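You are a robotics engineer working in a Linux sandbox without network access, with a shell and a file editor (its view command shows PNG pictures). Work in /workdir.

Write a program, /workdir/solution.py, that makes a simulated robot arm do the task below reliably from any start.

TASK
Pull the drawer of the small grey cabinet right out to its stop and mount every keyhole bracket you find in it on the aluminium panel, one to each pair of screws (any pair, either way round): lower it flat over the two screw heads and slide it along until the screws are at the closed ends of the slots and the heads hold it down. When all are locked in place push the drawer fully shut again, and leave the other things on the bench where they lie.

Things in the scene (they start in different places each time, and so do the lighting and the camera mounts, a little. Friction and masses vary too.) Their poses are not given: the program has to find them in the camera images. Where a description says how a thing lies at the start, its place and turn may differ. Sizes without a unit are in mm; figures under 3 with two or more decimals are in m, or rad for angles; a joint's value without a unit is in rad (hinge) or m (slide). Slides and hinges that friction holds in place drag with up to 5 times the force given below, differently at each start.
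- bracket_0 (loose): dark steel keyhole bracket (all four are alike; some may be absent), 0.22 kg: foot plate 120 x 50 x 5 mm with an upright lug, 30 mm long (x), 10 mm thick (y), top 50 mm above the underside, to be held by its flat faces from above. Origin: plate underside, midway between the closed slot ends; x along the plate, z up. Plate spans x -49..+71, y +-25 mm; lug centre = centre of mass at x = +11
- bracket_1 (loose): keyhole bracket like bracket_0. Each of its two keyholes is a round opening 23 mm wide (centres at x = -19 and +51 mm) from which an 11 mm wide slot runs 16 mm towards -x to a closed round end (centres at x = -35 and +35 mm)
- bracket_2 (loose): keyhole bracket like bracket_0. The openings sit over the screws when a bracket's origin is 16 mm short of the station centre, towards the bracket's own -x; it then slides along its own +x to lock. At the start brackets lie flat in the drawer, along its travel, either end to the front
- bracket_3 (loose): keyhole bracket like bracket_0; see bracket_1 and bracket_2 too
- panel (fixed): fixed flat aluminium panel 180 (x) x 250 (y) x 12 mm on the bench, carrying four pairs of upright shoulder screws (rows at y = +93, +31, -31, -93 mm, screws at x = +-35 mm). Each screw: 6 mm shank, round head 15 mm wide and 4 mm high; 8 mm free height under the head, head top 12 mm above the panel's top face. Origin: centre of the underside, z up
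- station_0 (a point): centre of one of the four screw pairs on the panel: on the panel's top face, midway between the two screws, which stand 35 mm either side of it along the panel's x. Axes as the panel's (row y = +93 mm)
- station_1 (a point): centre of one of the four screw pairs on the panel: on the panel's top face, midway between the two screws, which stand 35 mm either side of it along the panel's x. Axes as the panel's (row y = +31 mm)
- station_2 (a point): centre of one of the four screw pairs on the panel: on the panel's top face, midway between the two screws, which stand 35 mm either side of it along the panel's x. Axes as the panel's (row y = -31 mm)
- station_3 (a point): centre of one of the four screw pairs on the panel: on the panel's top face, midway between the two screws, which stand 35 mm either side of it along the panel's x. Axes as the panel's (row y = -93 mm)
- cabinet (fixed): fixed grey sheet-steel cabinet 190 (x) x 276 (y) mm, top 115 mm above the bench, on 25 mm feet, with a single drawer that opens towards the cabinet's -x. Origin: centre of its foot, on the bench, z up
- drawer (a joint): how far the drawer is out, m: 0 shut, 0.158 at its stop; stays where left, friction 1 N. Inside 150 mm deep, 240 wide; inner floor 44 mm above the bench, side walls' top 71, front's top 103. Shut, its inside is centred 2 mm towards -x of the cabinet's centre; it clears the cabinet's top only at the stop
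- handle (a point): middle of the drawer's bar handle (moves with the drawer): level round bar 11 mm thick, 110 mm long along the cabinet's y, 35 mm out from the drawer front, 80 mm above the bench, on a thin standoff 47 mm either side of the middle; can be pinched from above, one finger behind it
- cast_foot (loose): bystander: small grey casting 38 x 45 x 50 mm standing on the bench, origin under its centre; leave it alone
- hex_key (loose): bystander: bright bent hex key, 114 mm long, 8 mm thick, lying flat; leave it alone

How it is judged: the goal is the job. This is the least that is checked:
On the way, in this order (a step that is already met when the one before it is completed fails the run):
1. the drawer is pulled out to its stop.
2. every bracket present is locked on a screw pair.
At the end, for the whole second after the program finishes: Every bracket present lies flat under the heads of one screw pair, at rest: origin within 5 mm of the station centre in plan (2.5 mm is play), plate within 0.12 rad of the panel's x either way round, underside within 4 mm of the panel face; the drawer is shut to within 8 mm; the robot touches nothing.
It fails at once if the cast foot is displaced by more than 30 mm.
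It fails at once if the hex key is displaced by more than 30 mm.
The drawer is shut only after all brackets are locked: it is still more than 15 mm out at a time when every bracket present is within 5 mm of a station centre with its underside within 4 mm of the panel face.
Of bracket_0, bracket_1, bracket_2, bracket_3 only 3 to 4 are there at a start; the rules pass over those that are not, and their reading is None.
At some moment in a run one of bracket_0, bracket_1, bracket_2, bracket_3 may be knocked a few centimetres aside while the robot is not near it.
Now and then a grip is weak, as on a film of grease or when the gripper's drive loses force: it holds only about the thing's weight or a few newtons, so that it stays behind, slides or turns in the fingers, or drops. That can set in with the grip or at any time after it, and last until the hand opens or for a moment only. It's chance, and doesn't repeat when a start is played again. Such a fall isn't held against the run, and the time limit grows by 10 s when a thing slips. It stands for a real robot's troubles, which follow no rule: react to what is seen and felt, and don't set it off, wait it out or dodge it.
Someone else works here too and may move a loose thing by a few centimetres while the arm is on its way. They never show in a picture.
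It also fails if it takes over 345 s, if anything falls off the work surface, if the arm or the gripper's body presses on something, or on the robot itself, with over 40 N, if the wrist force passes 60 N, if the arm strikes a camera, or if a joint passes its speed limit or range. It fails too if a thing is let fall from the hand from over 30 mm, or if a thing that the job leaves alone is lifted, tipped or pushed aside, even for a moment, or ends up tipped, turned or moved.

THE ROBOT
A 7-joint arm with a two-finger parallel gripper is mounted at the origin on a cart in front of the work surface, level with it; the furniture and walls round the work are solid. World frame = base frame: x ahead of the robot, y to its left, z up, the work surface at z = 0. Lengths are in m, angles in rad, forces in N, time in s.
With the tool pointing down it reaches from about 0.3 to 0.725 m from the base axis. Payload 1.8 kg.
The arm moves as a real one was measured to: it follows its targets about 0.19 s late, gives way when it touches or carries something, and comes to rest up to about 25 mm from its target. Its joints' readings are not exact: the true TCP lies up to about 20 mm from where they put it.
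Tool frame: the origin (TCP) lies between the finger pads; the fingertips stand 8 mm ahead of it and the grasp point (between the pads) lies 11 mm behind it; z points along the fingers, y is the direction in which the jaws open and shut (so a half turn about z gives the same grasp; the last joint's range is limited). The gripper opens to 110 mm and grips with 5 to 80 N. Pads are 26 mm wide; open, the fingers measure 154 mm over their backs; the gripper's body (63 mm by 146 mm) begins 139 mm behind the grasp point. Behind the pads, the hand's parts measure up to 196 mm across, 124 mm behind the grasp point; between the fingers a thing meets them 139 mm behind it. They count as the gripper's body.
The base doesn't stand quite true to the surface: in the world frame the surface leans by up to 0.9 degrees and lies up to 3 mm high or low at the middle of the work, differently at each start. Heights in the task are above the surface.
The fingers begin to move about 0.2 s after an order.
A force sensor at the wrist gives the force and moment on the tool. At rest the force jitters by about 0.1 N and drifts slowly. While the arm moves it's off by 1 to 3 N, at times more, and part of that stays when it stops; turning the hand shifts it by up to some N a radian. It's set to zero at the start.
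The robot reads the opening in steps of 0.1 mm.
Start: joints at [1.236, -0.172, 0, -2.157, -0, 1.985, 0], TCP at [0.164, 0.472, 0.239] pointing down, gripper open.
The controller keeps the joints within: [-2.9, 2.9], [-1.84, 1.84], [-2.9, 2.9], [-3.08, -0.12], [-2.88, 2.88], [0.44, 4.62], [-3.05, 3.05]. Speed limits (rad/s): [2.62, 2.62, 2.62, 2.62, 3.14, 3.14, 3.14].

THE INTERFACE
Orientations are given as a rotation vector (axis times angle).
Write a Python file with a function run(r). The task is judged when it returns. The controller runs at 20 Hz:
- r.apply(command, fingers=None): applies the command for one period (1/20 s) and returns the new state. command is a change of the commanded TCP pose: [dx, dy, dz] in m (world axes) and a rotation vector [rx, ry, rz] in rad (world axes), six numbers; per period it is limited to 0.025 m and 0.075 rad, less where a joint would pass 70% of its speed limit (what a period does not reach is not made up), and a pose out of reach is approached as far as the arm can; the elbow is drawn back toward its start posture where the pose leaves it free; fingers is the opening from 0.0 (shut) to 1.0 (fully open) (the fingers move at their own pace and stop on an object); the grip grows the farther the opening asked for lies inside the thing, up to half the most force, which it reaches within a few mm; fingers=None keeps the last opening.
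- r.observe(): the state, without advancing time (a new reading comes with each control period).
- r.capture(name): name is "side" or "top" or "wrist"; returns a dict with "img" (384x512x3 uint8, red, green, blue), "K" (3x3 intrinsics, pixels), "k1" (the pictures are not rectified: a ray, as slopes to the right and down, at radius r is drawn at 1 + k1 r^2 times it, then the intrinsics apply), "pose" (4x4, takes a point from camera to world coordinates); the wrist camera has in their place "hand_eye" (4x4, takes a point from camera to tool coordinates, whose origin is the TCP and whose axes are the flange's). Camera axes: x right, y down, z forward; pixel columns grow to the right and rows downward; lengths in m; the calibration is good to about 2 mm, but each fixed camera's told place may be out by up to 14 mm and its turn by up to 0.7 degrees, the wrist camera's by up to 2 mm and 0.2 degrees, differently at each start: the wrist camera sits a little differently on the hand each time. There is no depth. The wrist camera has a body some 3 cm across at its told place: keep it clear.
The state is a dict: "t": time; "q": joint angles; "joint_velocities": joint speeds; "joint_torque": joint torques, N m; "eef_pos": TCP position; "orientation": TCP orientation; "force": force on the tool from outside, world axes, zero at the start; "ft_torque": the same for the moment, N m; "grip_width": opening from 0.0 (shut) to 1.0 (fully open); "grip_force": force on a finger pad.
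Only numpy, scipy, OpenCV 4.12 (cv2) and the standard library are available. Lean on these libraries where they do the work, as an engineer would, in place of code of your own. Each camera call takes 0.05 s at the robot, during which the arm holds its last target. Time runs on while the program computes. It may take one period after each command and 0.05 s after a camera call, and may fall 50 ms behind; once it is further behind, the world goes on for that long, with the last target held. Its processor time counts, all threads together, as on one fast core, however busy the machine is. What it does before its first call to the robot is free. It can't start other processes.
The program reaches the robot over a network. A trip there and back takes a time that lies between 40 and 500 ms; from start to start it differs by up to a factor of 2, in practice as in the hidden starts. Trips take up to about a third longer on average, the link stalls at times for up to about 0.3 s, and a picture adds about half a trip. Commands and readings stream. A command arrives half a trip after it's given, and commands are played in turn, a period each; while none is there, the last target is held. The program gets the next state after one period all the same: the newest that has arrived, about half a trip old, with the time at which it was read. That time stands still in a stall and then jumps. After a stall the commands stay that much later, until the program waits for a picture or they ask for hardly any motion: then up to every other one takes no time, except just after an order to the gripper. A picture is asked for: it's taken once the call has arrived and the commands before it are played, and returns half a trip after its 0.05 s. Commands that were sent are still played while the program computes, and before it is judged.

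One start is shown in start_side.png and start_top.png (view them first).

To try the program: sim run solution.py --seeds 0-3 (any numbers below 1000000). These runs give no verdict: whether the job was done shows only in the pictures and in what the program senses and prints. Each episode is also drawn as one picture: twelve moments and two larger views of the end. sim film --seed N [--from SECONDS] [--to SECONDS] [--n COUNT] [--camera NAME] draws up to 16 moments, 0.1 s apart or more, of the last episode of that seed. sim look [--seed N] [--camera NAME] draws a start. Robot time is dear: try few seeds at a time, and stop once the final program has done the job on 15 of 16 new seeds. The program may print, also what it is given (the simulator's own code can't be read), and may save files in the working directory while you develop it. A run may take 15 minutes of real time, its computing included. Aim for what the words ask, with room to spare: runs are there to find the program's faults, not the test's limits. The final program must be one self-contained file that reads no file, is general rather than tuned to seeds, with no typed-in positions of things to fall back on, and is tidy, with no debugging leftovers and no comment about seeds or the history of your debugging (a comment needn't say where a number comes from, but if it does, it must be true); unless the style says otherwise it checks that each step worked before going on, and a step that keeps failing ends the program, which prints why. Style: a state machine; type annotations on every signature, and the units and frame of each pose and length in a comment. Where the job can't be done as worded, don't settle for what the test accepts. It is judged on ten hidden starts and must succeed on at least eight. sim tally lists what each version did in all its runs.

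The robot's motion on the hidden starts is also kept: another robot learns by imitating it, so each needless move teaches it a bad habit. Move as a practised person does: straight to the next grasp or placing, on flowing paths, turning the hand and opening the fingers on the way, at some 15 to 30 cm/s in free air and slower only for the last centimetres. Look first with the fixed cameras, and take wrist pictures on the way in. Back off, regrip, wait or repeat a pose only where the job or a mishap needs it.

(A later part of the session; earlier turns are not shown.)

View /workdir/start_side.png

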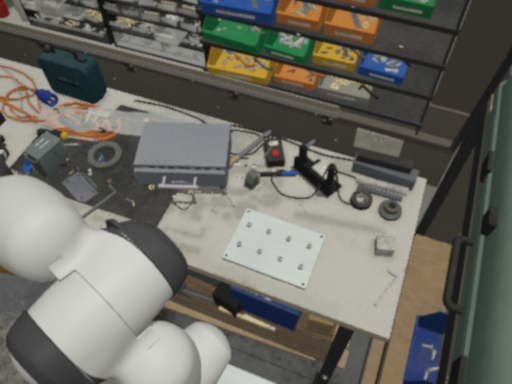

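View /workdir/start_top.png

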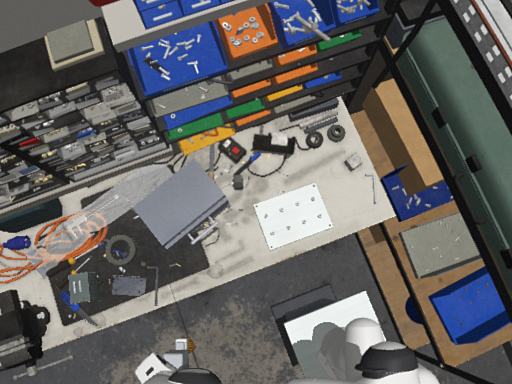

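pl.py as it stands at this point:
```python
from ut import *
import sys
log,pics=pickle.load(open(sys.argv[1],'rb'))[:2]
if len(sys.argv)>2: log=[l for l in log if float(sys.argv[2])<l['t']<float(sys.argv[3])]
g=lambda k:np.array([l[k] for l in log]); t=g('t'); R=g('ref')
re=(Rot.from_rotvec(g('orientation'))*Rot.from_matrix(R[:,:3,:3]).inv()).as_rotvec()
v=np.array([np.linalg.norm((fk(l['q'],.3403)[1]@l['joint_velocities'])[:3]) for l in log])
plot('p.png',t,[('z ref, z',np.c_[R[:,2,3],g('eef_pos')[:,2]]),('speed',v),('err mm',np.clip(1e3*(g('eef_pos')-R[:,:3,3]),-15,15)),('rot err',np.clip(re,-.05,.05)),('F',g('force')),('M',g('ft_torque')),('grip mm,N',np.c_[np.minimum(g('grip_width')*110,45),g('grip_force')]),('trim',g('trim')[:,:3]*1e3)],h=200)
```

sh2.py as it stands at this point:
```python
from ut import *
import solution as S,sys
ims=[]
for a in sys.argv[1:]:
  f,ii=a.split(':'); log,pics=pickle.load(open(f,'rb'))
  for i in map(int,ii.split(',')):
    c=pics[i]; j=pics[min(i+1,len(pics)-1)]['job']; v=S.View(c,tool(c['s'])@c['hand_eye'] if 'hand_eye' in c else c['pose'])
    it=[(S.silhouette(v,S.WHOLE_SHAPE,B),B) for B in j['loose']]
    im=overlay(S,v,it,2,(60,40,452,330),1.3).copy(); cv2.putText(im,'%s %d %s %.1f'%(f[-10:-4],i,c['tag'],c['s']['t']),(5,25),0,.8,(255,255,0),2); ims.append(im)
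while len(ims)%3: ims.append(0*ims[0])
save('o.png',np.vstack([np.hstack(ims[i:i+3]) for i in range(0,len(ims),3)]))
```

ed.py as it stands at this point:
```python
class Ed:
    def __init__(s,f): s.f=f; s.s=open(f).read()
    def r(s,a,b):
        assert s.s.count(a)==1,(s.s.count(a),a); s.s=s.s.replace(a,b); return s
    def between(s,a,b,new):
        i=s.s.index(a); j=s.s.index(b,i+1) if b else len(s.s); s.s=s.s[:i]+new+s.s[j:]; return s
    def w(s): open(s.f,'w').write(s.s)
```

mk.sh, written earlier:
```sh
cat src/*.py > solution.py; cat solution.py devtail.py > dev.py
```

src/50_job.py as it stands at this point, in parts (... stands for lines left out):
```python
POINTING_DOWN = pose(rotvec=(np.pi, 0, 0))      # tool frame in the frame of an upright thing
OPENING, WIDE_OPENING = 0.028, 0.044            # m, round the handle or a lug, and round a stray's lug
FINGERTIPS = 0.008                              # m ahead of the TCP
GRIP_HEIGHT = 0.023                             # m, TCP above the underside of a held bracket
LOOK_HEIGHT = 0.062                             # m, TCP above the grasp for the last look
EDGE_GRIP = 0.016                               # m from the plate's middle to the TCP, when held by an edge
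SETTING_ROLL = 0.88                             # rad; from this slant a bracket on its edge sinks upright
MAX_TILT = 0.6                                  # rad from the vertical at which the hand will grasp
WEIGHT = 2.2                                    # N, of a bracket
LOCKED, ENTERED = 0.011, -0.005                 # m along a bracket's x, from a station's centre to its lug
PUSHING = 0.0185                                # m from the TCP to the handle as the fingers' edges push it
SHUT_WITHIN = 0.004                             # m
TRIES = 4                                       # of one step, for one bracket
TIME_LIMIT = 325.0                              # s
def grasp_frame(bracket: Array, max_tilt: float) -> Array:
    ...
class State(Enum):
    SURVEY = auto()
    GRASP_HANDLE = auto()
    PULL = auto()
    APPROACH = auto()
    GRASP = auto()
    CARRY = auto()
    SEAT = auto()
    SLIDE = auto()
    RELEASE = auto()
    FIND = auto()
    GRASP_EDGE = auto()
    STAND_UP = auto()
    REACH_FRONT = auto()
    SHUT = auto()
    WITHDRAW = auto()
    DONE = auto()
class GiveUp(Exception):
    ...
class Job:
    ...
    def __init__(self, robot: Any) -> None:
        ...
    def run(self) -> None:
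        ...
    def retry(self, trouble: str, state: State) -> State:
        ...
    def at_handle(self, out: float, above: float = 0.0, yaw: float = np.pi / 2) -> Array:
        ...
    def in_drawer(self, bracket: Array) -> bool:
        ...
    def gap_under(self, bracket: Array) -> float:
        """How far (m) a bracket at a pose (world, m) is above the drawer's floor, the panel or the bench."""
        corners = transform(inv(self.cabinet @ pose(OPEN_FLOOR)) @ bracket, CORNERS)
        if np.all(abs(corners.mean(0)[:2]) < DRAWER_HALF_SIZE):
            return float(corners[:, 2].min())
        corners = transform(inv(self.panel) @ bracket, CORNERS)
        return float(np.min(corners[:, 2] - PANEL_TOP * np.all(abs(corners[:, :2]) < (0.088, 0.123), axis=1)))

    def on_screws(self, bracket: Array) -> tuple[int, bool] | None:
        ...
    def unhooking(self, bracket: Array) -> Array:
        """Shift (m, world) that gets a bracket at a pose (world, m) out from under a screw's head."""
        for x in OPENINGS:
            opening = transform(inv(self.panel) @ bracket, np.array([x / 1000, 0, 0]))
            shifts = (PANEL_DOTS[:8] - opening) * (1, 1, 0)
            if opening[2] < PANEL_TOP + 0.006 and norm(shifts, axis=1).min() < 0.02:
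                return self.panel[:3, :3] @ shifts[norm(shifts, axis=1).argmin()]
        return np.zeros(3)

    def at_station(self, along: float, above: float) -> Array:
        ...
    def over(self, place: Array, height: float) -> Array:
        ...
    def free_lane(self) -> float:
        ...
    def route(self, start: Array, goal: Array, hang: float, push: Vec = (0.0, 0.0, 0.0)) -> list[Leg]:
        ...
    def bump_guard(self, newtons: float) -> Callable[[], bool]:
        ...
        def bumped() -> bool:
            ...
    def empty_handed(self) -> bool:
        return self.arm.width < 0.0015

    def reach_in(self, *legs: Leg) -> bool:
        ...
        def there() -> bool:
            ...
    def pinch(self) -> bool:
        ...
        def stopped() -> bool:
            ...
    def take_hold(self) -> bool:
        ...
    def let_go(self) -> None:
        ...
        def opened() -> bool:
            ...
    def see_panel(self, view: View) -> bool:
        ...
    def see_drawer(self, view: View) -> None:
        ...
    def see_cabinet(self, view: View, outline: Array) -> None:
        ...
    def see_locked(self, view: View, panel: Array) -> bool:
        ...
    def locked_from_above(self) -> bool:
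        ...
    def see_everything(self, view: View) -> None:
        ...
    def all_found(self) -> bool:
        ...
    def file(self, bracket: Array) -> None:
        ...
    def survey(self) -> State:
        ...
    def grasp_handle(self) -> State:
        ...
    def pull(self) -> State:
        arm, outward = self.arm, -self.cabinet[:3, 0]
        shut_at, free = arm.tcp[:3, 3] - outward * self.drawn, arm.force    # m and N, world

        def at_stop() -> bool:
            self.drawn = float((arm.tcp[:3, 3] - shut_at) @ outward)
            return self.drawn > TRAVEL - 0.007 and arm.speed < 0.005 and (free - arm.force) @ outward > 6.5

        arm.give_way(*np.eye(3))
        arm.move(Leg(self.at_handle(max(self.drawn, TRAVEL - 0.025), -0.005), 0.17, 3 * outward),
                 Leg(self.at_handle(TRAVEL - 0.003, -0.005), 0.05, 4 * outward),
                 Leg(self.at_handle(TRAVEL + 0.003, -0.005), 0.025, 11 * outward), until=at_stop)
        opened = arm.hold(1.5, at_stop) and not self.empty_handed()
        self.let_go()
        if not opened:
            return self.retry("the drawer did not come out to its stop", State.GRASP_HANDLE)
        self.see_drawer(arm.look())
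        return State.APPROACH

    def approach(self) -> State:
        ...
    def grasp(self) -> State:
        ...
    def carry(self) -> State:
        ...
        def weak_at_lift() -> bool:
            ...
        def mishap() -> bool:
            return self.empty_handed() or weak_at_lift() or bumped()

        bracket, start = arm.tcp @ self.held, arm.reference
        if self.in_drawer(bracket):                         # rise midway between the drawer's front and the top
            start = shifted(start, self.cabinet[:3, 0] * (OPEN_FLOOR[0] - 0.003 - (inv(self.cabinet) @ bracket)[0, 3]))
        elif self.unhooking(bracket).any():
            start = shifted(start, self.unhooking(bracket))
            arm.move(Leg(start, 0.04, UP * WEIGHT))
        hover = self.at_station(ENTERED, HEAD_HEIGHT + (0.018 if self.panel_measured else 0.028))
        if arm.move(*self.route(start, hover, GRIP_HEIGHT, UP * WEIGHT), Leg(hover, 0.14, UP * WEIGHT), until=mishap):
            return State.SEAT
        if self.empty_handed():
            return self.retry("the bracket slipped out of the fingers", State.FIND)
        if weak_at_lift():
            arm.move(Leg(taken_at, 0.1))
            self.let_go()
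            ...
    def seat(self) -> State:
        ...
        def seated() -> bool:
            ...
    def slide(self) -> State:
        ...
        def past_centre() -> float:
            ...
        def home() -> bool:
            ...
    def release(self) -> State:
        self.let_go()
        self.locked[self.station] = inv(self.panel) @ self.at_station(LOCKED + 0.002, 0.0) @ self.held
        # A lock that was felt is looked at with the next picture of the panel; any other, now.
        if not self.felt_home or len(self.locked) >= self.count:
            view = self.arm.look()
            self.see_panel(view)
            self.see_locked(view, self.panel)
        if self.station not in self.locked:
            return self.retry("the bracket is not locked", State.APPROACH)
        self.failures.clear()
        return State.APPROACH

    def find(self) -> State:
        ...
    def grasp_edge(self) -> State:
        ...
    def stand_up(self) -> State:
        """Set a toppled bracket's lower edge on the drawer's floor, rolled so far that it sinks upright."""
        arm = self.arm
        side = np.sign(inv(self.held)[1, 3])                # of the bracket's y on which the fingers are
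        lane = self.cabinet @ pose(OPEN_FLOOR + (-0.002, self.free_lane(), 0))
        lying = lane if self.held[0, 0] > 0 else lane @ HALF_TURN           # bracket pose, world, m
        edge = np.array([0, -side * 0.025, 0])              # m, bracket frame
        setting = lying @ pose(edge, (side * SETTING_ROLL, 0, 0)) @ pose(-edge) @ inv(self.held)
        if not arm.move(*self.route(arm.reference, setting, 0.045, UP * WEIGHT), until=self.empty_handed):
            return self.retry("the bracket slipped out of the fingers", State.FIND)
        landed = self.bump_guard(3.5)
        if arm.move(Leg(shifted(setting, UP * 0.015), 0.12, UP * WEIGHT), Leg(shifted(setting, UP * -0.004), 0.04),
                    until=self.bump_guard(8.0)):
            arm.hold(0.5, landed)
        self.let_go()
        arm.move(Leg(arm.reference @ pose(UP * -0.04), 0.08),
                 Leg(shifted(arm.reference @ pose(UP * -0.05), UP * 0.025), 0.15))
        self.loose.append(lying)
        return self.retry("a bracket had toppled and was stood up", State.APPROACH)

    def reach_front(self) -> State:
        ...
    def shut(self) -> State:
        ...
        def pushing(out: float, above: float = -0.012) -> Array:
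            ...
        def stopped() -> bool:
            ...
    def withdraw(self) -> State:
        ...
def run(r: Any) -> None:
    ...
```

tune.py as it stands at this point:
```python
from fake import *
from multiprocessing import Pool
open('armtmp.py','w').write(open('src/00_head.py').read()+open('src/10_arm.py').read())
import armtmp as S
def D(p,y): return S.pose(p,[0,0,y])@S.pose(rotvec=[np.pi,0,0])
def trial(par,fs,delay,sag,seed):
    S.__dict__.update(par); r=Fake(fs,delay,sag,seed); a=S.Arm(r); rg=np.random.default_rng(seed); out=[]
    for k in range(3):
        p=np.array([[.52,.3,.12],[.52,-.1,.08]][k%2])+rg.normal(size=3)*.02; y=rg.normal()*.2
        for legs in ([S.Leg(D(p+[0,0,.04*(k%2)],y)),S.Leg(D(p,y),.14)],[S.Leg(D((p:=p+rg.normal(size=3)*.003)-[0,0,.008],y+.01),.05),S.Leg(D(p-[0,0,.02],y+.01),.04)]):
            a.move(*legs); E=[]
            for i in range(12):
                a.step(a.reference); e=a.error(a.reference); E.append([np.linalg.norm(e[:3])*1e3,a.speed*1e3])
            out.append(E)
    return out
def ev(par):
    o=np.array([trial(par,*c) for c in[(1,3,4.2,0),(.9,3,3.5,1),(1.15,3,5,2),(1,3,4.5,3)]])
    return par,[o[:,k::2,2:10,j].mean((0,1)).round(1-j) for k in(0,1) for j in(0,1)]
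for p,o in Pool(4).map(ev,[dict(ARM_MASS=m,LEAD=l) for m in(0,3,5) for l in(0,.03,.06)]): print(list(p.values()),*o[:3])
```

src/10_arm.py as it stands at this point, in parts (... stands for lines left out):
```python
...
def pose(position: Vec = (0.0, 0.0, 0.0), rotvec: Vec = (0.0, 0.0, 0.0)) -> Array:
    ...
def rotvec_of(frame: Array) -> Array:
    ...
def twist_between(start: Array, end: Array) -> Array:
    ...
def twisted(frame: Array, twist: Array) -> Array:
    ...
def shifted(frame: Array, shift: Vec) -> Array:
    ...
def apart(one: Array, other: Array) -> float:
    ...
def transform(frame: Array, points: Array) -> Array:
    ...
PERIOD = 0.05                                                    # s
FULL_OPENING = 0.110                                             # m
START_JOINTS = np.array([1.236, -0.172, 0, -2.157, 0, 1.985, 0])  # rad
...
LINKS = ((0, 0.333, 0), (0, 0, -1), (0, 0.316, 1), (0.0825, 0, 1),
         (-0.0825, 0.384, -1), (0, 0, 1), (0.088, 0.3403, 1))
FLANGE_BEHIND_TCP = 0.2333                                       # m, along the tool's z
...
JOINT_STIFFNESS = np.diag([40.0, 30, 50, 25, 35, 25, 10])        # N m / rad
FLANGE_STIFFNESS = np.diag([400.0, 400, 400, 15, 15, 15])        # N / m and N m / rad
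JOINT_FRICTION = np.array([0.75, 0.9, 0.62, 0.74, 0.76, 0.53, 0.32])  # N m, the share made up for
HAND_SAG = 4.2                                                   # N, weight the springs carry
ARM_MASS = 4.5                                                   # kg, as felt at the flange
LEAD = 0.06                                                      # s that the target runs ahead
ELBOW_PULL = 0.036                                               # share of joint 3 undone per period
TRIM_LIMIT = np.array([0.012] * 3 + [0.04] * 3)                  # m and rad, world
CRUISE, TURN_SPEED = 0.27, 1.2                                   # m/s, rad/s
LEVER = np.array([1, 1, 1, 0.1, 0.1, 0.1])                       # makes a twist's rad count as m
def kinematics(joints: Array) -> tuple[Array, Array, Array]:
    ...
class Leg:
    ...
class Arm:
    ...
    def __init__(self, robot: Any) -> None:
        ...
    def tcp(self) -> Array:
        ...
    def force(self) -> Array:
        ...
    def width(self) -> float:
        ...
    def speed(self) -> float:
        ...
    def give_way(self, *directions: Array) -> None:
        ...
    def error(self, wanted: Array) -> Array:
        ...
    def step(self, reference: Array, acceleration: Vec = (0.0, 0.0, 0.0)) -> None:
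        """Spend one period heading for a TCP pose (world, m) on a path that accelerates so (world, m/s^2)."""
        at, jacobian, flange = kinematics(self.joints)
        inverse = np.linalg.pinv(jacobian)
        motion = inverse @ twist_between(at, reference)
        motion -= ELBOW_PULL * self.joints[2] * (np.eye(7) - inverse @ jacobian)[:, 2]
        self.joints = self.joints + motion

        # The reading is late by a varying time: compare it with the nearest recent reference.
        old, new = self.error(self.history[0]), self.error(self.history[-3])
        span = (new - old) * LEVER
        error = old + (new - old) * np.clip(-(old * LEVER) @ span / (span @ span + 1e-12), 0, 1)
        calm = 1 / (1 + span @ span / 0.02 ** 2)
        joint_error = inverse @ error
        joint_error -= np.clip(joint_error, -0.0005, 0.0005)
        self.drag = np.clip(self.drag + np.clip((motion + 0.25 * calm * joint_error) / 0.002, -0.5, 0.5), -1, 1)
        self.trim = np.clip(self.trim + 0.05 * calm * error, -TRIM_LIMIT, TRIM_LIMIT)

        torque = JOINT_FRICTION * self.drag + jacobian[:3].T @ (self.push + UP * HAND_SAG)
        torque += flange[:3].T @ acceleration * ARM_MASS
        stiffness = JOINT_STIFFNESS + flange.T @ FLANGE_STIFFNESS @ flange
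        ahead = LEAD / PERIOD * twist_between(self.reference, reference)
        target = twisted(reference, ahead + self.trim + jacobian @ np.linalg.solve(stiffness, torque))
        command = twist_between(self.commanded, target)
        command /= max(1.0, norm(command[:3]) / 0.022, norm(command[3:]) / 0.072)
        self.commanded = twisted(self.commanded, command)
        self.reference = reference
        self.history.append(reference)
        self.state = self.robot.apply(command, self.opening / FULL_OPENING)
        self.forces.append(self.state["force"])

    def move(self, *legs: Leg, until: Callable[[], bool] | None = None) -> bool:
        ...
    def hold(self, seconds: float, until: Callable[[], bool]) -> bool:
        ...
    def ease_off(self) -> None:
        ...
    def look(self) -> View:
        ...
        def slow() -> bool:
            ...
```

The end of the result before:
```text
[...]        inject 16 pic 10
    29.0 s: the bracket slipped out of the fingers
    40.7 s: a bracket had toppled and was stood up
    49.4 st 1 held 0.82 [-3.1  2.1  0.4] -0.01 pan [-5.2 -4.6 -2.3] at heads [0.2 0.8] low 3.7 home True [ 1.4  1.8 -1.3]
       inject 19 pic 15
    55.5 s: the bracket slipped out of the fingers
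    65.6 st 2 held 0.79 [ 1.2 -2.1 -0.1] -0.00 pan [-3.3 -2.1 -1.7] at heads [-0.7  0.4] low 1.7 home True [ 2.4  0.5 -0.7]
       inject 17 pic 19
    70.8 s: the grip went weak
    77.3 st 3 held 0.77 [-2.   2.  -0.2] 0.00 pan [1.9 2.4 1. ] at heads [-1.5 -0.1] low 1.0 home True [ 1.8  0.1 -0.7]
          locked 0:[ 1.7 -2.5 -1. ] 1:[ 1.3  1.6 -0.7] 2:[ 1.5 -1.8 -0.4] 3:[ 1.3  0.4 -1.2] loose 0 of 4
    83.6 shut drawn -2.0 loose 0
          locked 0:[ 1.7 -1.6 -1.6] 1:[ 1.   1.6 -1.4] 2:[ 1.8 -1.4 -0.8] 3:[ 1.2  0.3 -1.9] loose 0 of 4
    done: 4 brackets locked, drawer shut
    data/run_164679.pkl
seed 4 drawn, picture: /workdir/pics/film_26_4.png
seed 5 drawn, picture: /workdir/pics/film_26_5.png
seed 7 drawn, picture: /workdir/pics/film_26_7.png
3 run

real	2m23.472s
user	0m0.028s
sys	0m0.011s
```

```bash
cd /workdir; for f in 437206 84354 164679; do cp data/run_$f.pkl keep/b$f.pkl; done; python3 pl.py keep/b437206.pkl 56 70; cp p.png p2.png; python3 pl.py keep/b84354.pkl 15 31; python3 sh2.py keep/b84354.pkl:6,7,8 keep/b437206.pkl:7,14,15,16,17,18
```

View /workdir/o.png

View /workdir/p.png

View /workdir/p2.png

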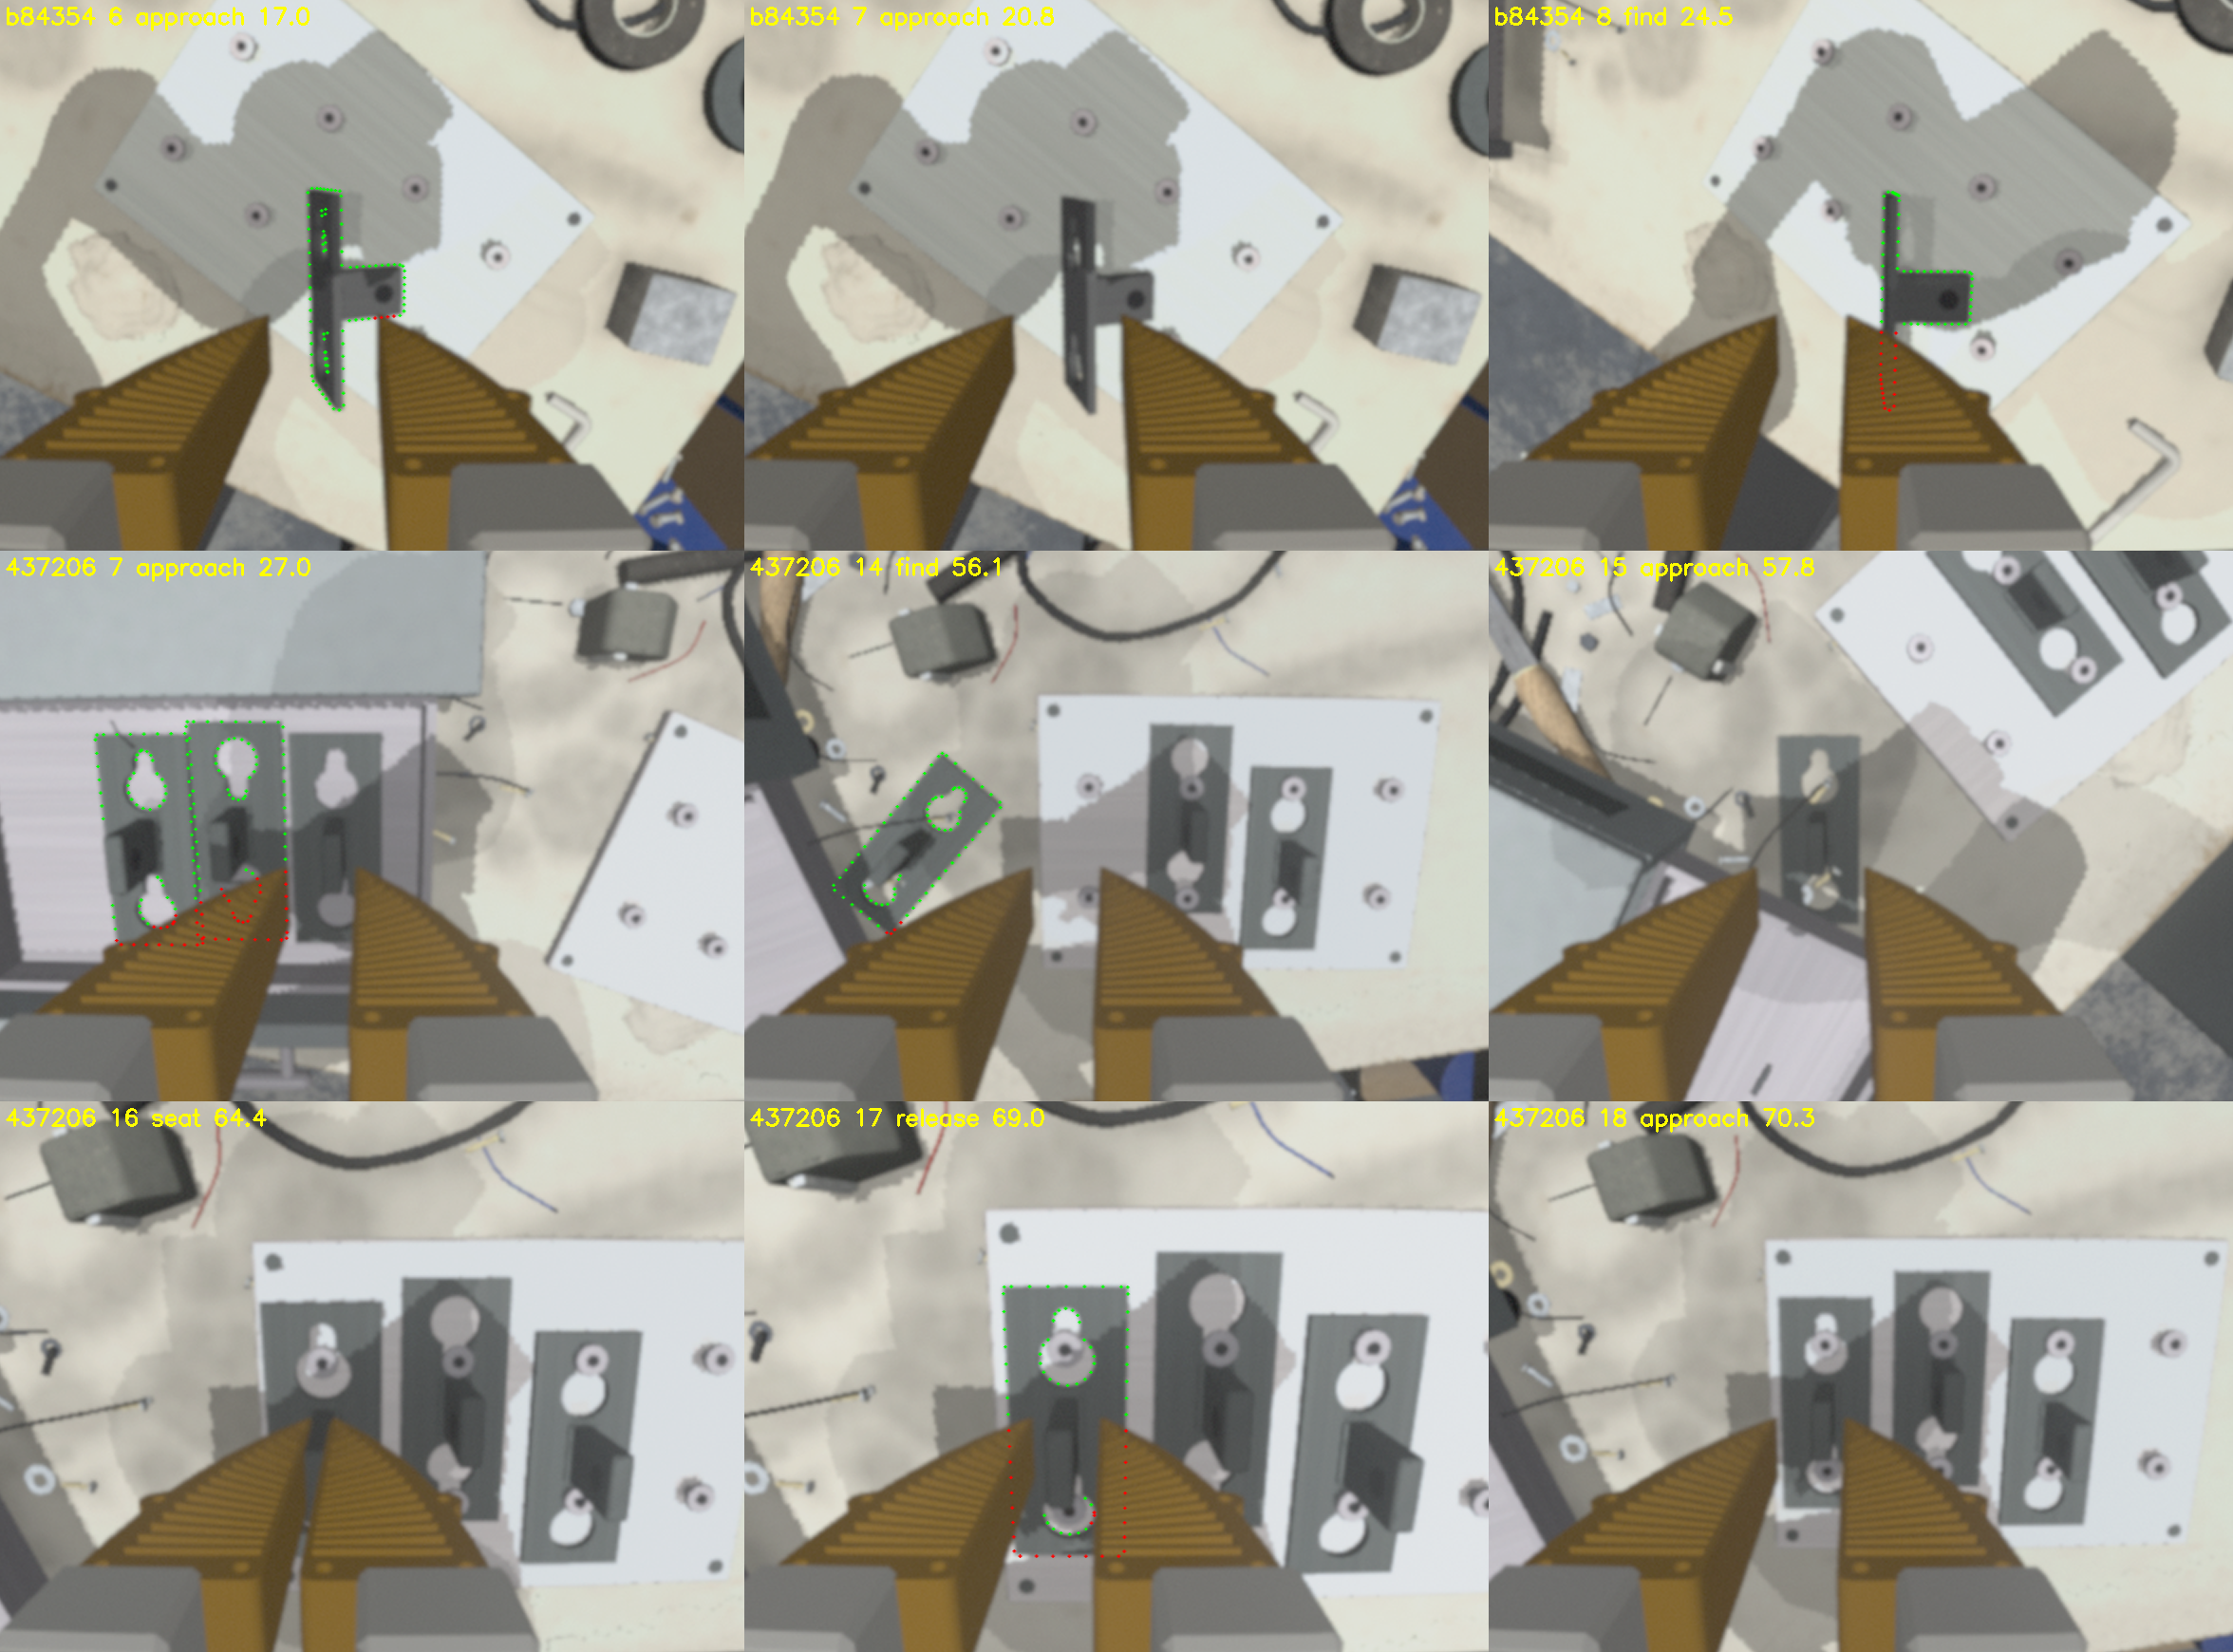

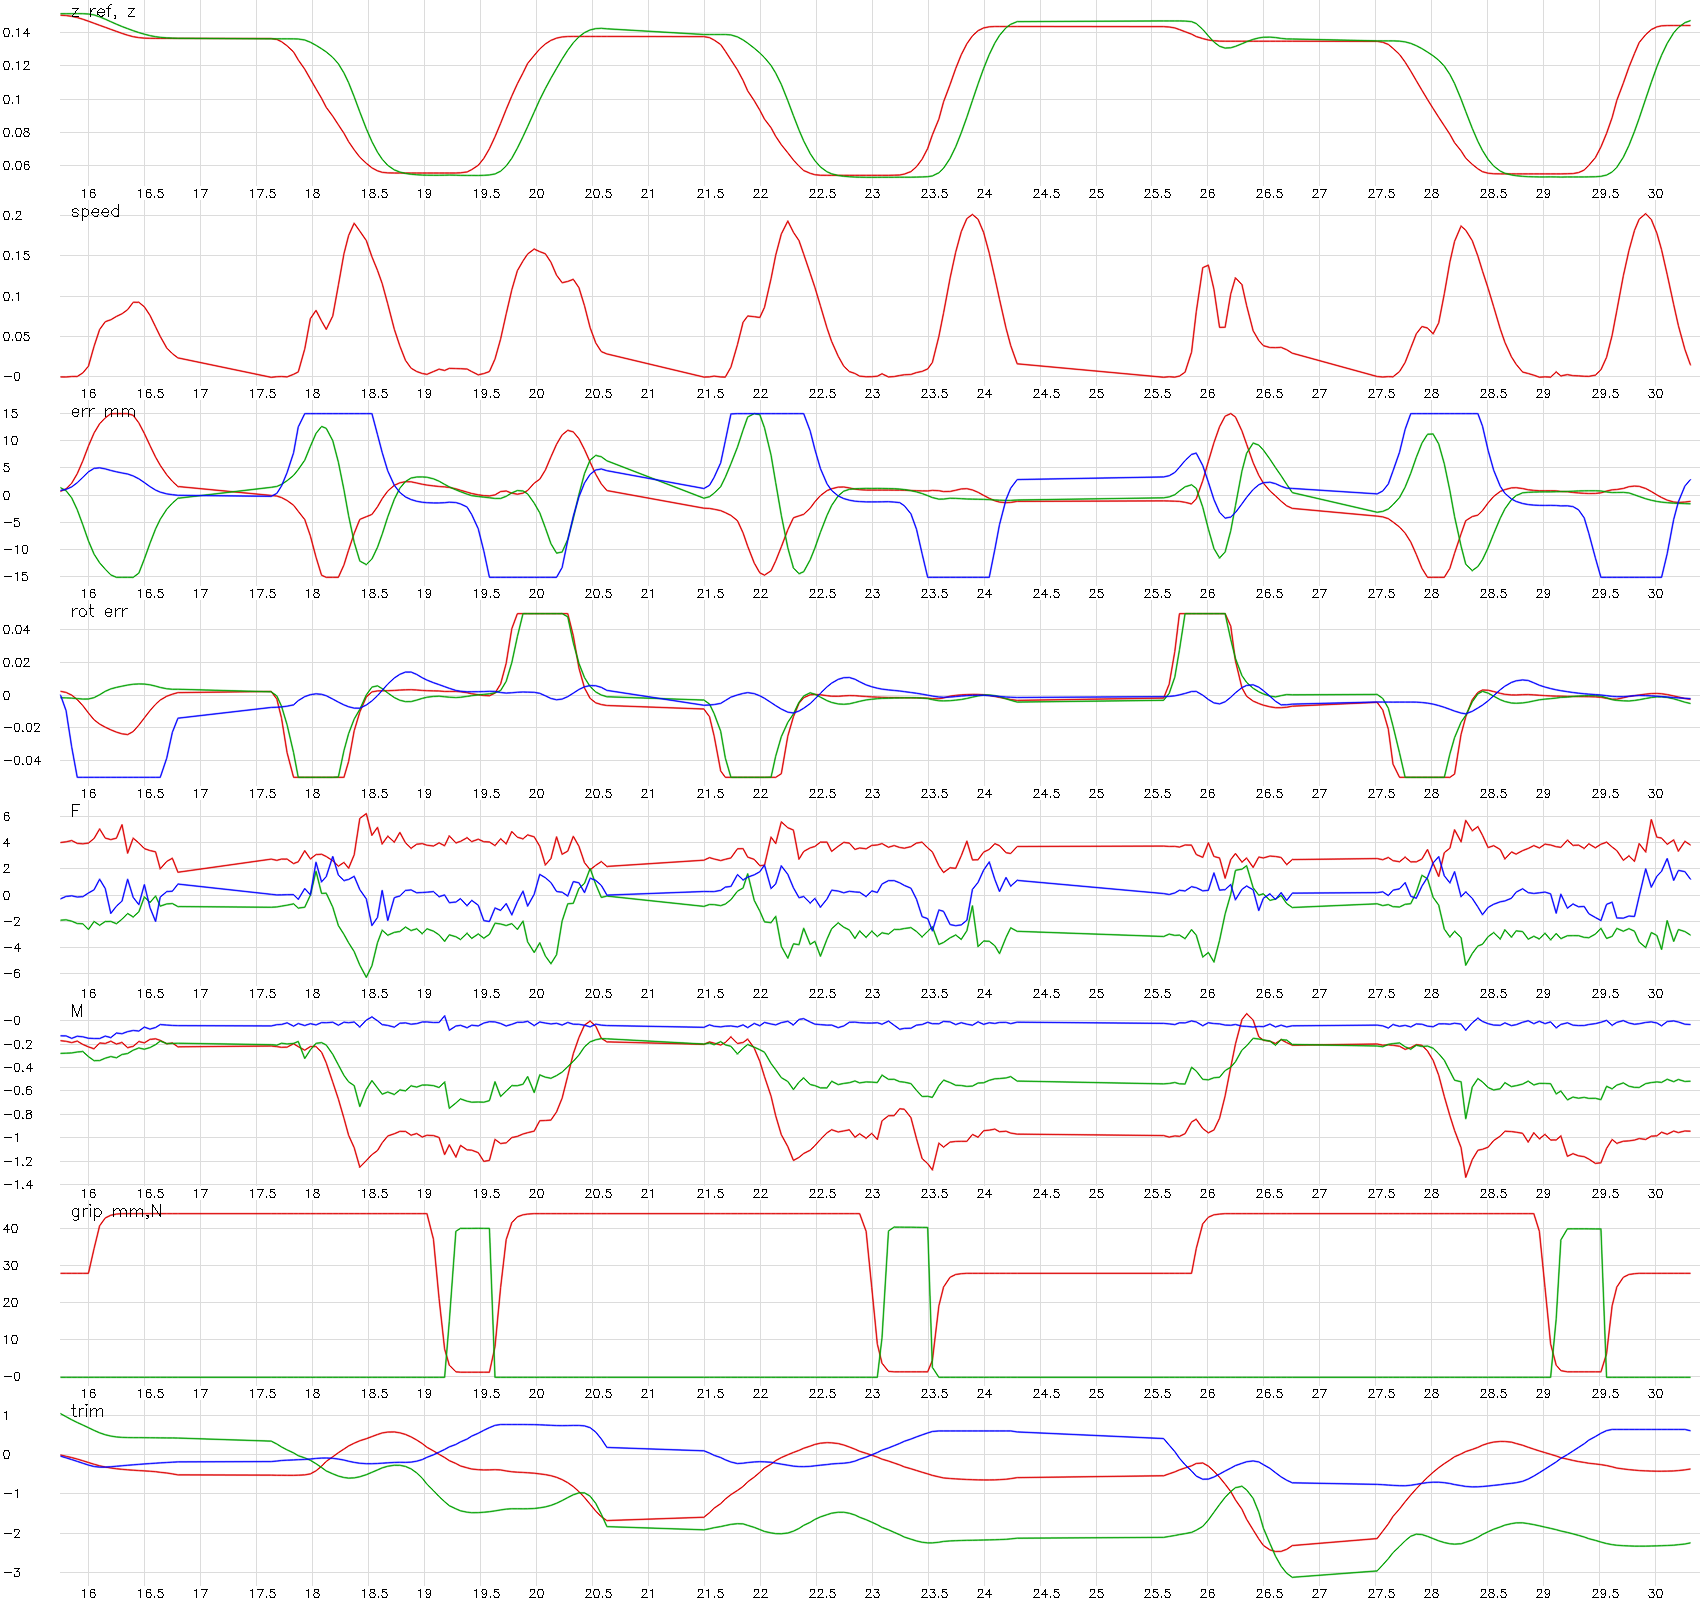

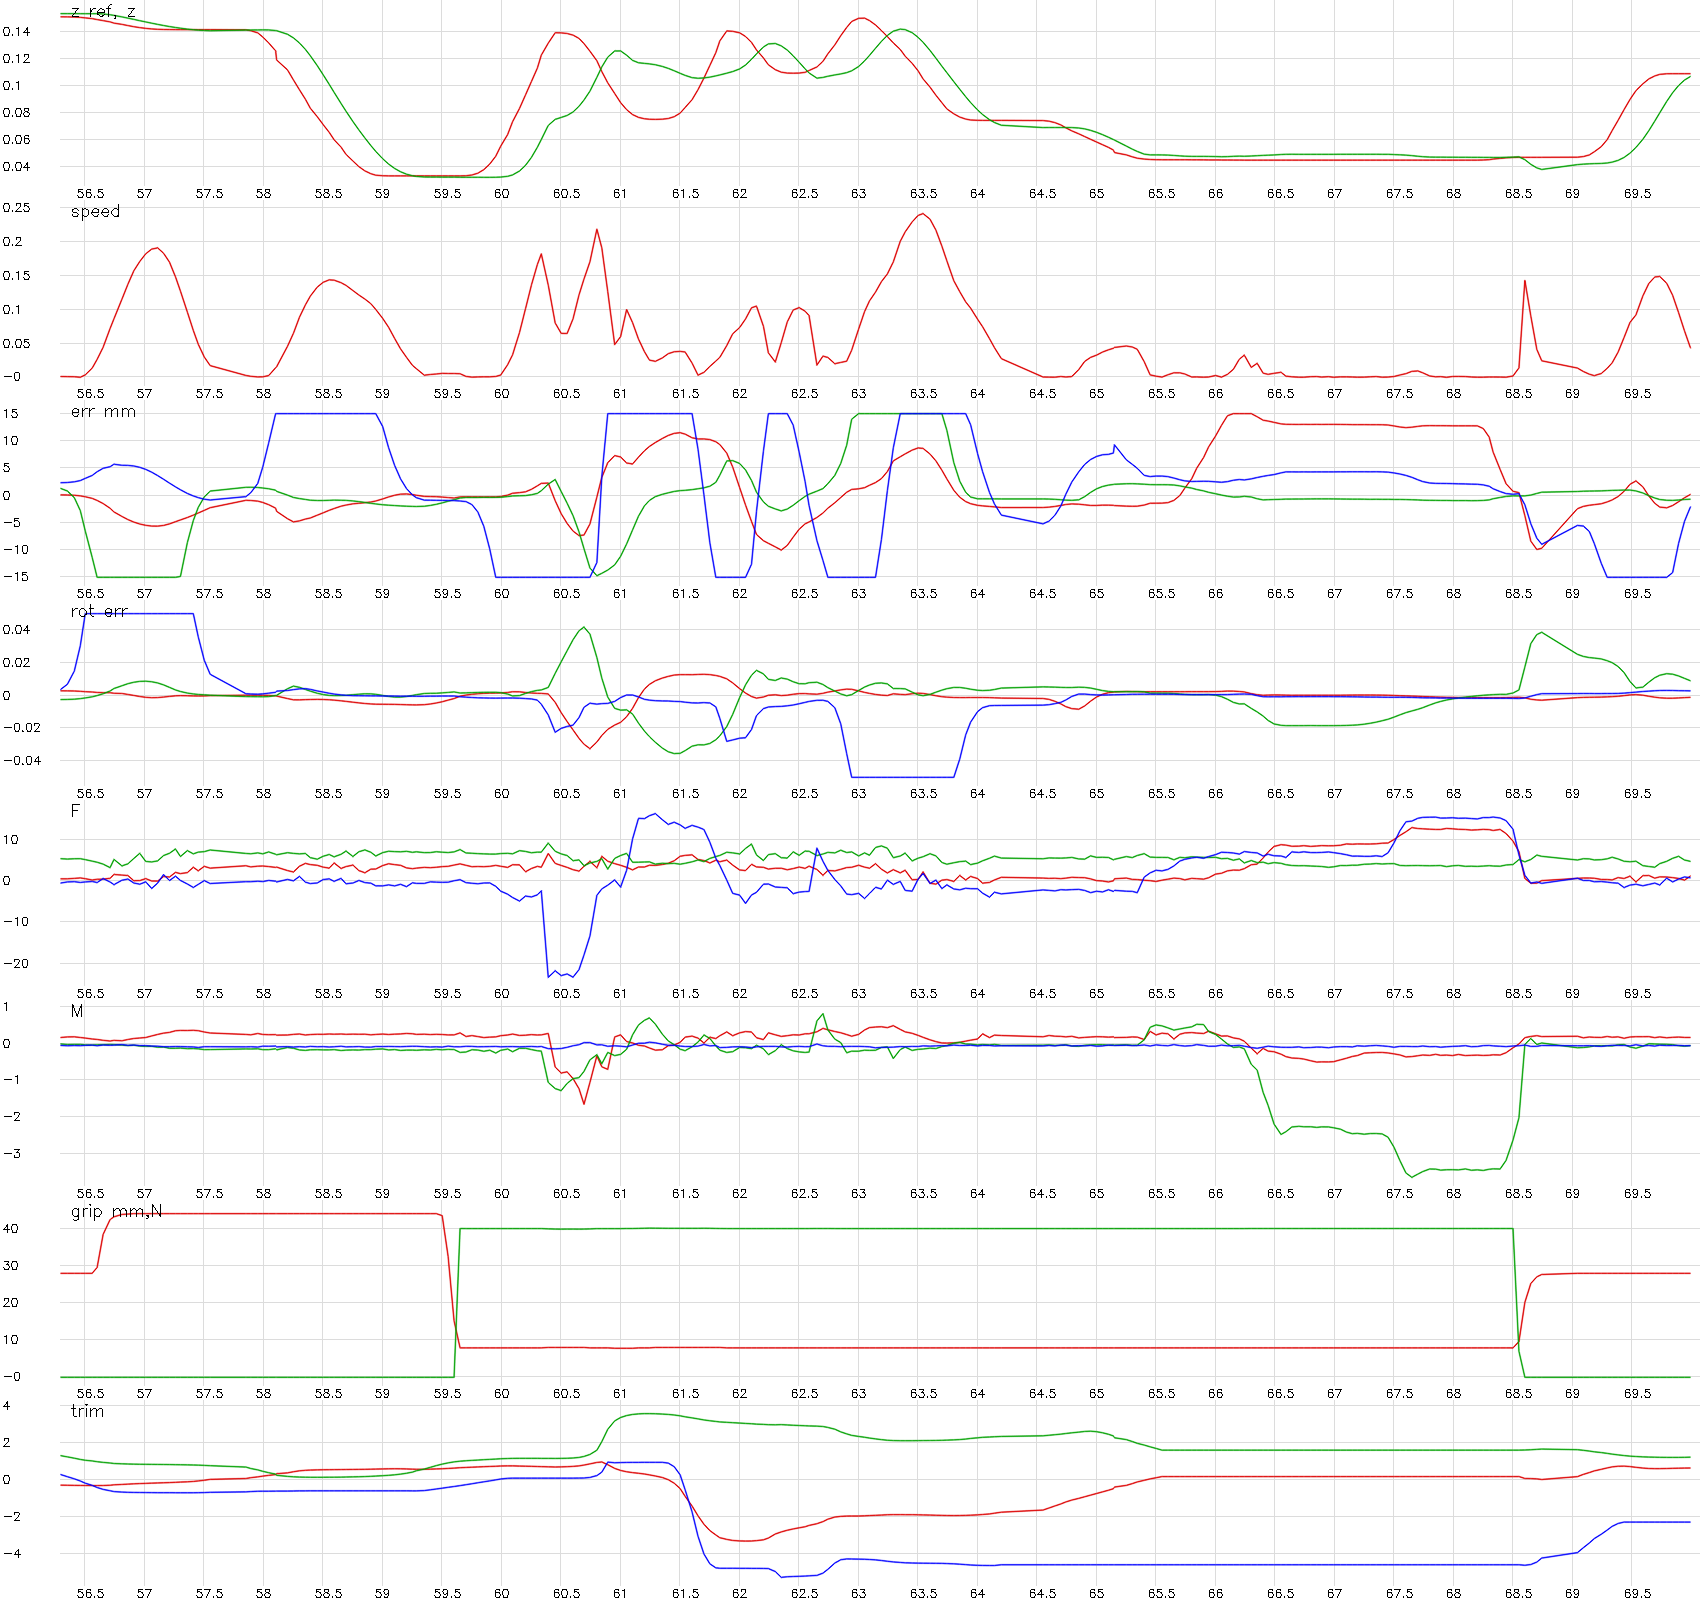

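```bash
cd /workdir; python3 - <<'E'
from ed import *
e=Ed('src/50_job.py')
e.r("self.arm.width < 0.0015",'self.arm.width < 0.003 and self.arm.state["grip_force"] < 2')
e.r("np.all(abs(corners.mean(0)[:2]) < DRAWER_HALF_SIZE)","np.all(abs(corners.mean(0)[:2]) < np.add(DRAWER_HALF_SIZE, 0.012))")
e.r('''out from under a screw's head."""
''','''out from under the drawer or a screw's head."""
        corners = transform(inv(self.cabinet) @ bracket, CORNERS)
        side = np.sign(corners[:, 1].mean())
        if corners[:, 2].min() < 0.025 and np.min(side * corners[:, 1]) < 0.143:
            return self.cabinet[:3, 1] * side * (0.143 - np.min(side * corners[:, 1]))
''')
e.r("arm.move(Leg(start, 0.04, UP * WEIGHT))","arm.move(Leg(start, 0.06, UP * WEIGHT))")
e.r("self.drawn = float((arm.tcp[:3, 3] - shut_at) @ outward)","self.drawn = float((arm.tcp[:3, 3] - shut_at) @ outward) - (arm.width - pinched) / 2")
e.r("# m and N, world\n\n        def at_stop","# m and N, world\n        pinched = arm.width                                 # m; a weak grip may be prised open\n\n        def at_stop")
e.r('''            return self.retry("the bracket is not locked", State.APPROACH)
''','''            at_hand = [bracket for bracket in self.loose if apart(bracket, self.arm.tcp) < 0.006]
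            self.target = at_hand[0] if at_hand else self.target
            return self.retry("the bracket is not locked", State.GRASP if at_hand and not self.failures else State.APPROACH)
''')
e.between("        landed = self.bump_guard(3.5)","        self.let_go()\n        arm.move(Leg(arm.reference @",'''
        def landed() -> bool:
            return arm.tcp[2, 3] - setting[2, 3] < 0.012 and arm.speed < 0.01

        arm.move(Leg(shifted(setting, UP * 0.015), 0.12, UP * WEIGHT), Leg(shifted(setting, UP * -0.003), 0.04),
                 until=self.bump_guard(9.0))
        if not arm.hold(1.0, landed):
            return self.retry(blocked, State.STAND_UP)
''')
e.r("        lane = self.cabinet @ pose(OPEN_FLOOR + (-0.002, self.free_lane(), 0))\n",'''        blocked = "something is in the way of standing the bracket up"
        sidestep = 0.008 * self.failures[blocked] * (-1) ** self.failures[blocked]      # m, cabinet y
        lane = self.cabinet @ pose(OPEN_FLOOR + (-0.002, self.free_lane() + sidestep, 0))
''')
e.w()
e=Ed('src/10_arm.py')
e.r("self.trim + 0.05 * calm * error,","self.trim + 0.05 * calm * np.clip(error, -TRIM_LIMIT / 3, TRIM_LIMIT / 3),").w()
E
sh mk.sh; time sim run drop.py --seeds 5,8,9,10
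```

```text
seed 5: ran (144.55 s, 13.69 s of it while the program computed)
  peaks (forces smoothed over 0.04 s; joint_speed as a share of its limit): {'wrist_N': 17.16, 'joint_speed': 0.41}; upsets: ['bracket_3 knocked at 58.0 s']
  printed:
    7.7 pull drawn 158.3 loose 4 cab moved [14.8 -5.3 11.3  6.4 -9.4 42.4]
       inject 35 pic 5
    14.1 s: the bracket slipped out of the fingers
    24.0 s: something is in the way of standing the bracket up
    26.3 s: something is in the way of standing the bracket up
    30.5 s: a bracket had toppled and was stood up
    35.3 s: the fingers did not get hold of the lug
    45.4 st 0 held 0.88 [ 0.3 -1.1  0.8] -0.00 pan [-1.2  0.8 -1.6] at heads [-0.   0.8] low 1.9 home True [ 2.7  0.4 -1.8]
       inject 41 pic 11
    53.8 s: the bracket slipped out of the fingers
    63.8 s: the bracket is not where it was
    86.0 s: a bracket had toppled and was stood up
    91.8 st 0 home True [ 1.7  1.  -0.2]
    104.0 st 1 held 0.82 [-1.9  1.1  0.1] 0.00 pan [2.2 0.5 1.2] at heads [-0.7  0.3] low 2.4 home True [ 0.7  0.2 -1.6]
    109.9 s: the grip went weak
       inject 36 pic 24
    112.7 s: the grip went weak
    119.8 st 2 held 0.86 [-7.1 -1.2  0.7] -0.02 pan [1.1 1.1 0.4] at heads [-1.  1.] low 0.9 home True [ 2.5 -0.4 -0.5]
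       inject 20 pic 26
    126.1 s: the bracket slipped out of the fingers
    135.6 st 3 held 0.85 [-1.9  1.1  0.1] 0.00 pan [1.9 0.6 1. ] at heads [-0.9  0.5] low 2.1 home True [ 1.6 -0.1 -1.1]
          locked 0:[ 1.7 -0.9 -0.7] 1:[ 1.5  0.4 -0.3] 2:[ 1.5 -0.5 -0.2] 3:[ 1.3  0.4 -1.4] loose 0 of 4
    142.4 shut drawn -1.0 loose 0
          locked 0:[ 1.7 -0.4 -1.5] 1:[ 1.1  0.6 -1. ] 2:[ 1.4 -0.1 -0.3] 3:[ 1.9  0.7 -1.9] loose 0 of 4
    done: 4 brackets locked, drawer shut
    data/run_84354.pkl
seed 8: ran (73.48 s, 2.6 s of it while the program computed)
  peaks (forces smoothed over 0.04 s; joint_speed as a share of its limit): {'wrist_N': 12.91, 'joint_speed': 0.47}; upsets: ['bracket_3 knocked at 35.6 s']
  printed:
    8.2 pull drawn 157.3 loose 3 cab moved [18.2 11.5  9.1 -5.9  2.2 45.4]
       inject 14 pic 5
    14.2 s: the bracket slipped out of the fingers
    25.0 s: a bracket had toppled and was stood up
    34.1 st 1 held 0.79 [ 1.2 -2.   0.5] 0.00 pan [-5.3 -0.6 -3.3] at heads [-0.9  1.8] low 0.9 home True [ 2.5  0.3 -0.8]
       inject 17 pic 10
    40.5 s: the bracket slipped out of the fingers
    50.9 st 2 held 0.80 [ 1.3 -2.1  0.5] -0.00 pan [1.9 1.6 0.8] at heads [-0.5  0.1] low 2.8 home True [ 2.5  0.4 -0.6]
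    56.6 s: the grip went weak
       inject 26 pic 14
    58.0 s: the grip went weak
    64.9 st 3 held 0.74 [-1.5  2.1  0.8] -0.00 pan [1.8 1.5 1.1] at heads [-0.5 -0.7] low 2.2 home True [ 2.3  0.6 -1.4]
          locked 1:[ 1.3  2.6 -0.4] 2:[ 1.1 -0.7  0.9] 3:[ 1.4  1.  -1.1] loose 0 of 3
    71.3 shut drawn -1.0 loose 0
          locked 1:[ 0.7  2.4 -1.1] 2:[ 0.7 -0.4  0.3] 3:[ 2.2  1.1 -1.4] loose 0 of 3
    done: 3 brackets locked, drawer shut
    data/run_143640.pkl
seed 9: ran (51.59 s, 7.49 s of it while the program computed)
  peaks (forces smoothed over 0.04 s; joint_speed as a share of its limit): {'wrist_N': 13.79, 'joint_speed': 0.34}; upsets: ['bracket_3 knocked at 40.5 s']
  printed:
    7.8 pull drawn 156.5 loose 4 cab moved [ 12.4 -15.1   9.5 -17.3  20.1  44.6]
       inject 32 pic 5
    14.2 s: the bracket slipped out of the fingers
    21.4 s: the bracket is not where it was
    28.4 s: the bracket is not where it was
    35.4 s: the bracket is not where it was
    42.5 s: the bracket is not where it was
    GAVE UP the bracket is not where it was
    data/run_254823.pkl
seed 10: ran (74.83 s, 2.77 s of it while the program computed)
  peaks (forces smoothed over 0.04 s; joint_speed as a share of its limit): {'wrist_N': 13.47, 'joint_speed': 0.6}; upsets: ['bracket_2 knocked at 19.2 s']
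  printed:
    8.1 pull drawn 157.3 loose 3 cab moved [ 11.7 -18.5  10.7  -3.6  15.   20.7]
       inject 10 pic 5
    13.3 s: the bracket slipped out of the fingers
    23.5 st 1 held 0.79 [ 1.7 -3.1  0.5] 0.00 pan [-4.3 -6.  -2.1] at heads [0.3 0.7] low 2.0 home True [ 4.1  1.  -2.4]
       inject 14 pic 9
    29.7 s: the bracket slipped out of the fingers
    39.8 st 2 held 0.80 [-0.5  2.8 -1.6] 0.00 pan [1.8 1.8 0.5] at heads [-0.4  0.7] low 2.9 home True [2.8 1.2 2.7]
       inject 28 pic 13
    46.5 s: the bracket slipped out of the fingers
    57.5 s: a bracket had toppled and was stood up
    66.2 st 3 held 0.86 [-2.4  3.2  0.3] 0.00 pan [-3.  -0.1 -1.7] at heads [-0.2  0.6] low 3.0 home True [ 1.9  0.9 -1.3]
          locked 1:[ 1.2 -1.6  0.5] 2:[ 1.7  1.7 -0.2] 3:[ 1.4  0.7 -0.8] loose 0 of 3
    72.7 shut drawn -1.0 loose 0
          locked 1:[ 1.6 -1.9  0.1] 2:[ 1.4  1.9 -0.6] 3:[ 1.6  0.5 -2.1] loose 0 of 3
    done: 3 brackets locked, drawer shut
    data/run_362615.pkl
seed 5 drawn, picture: /workdir/pics/film_30_5.png
seed 8 drawn, picture: /workdir/pics/film_30_8.png
seed 9 drawn, picture: /workdir/pics/film_30_9.png
seed 10 drawn, picture: /workdir/pics/film_30_10.png
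4 run

real	3m44.068s
user	0m0.033s
sys	0m0.008s
```

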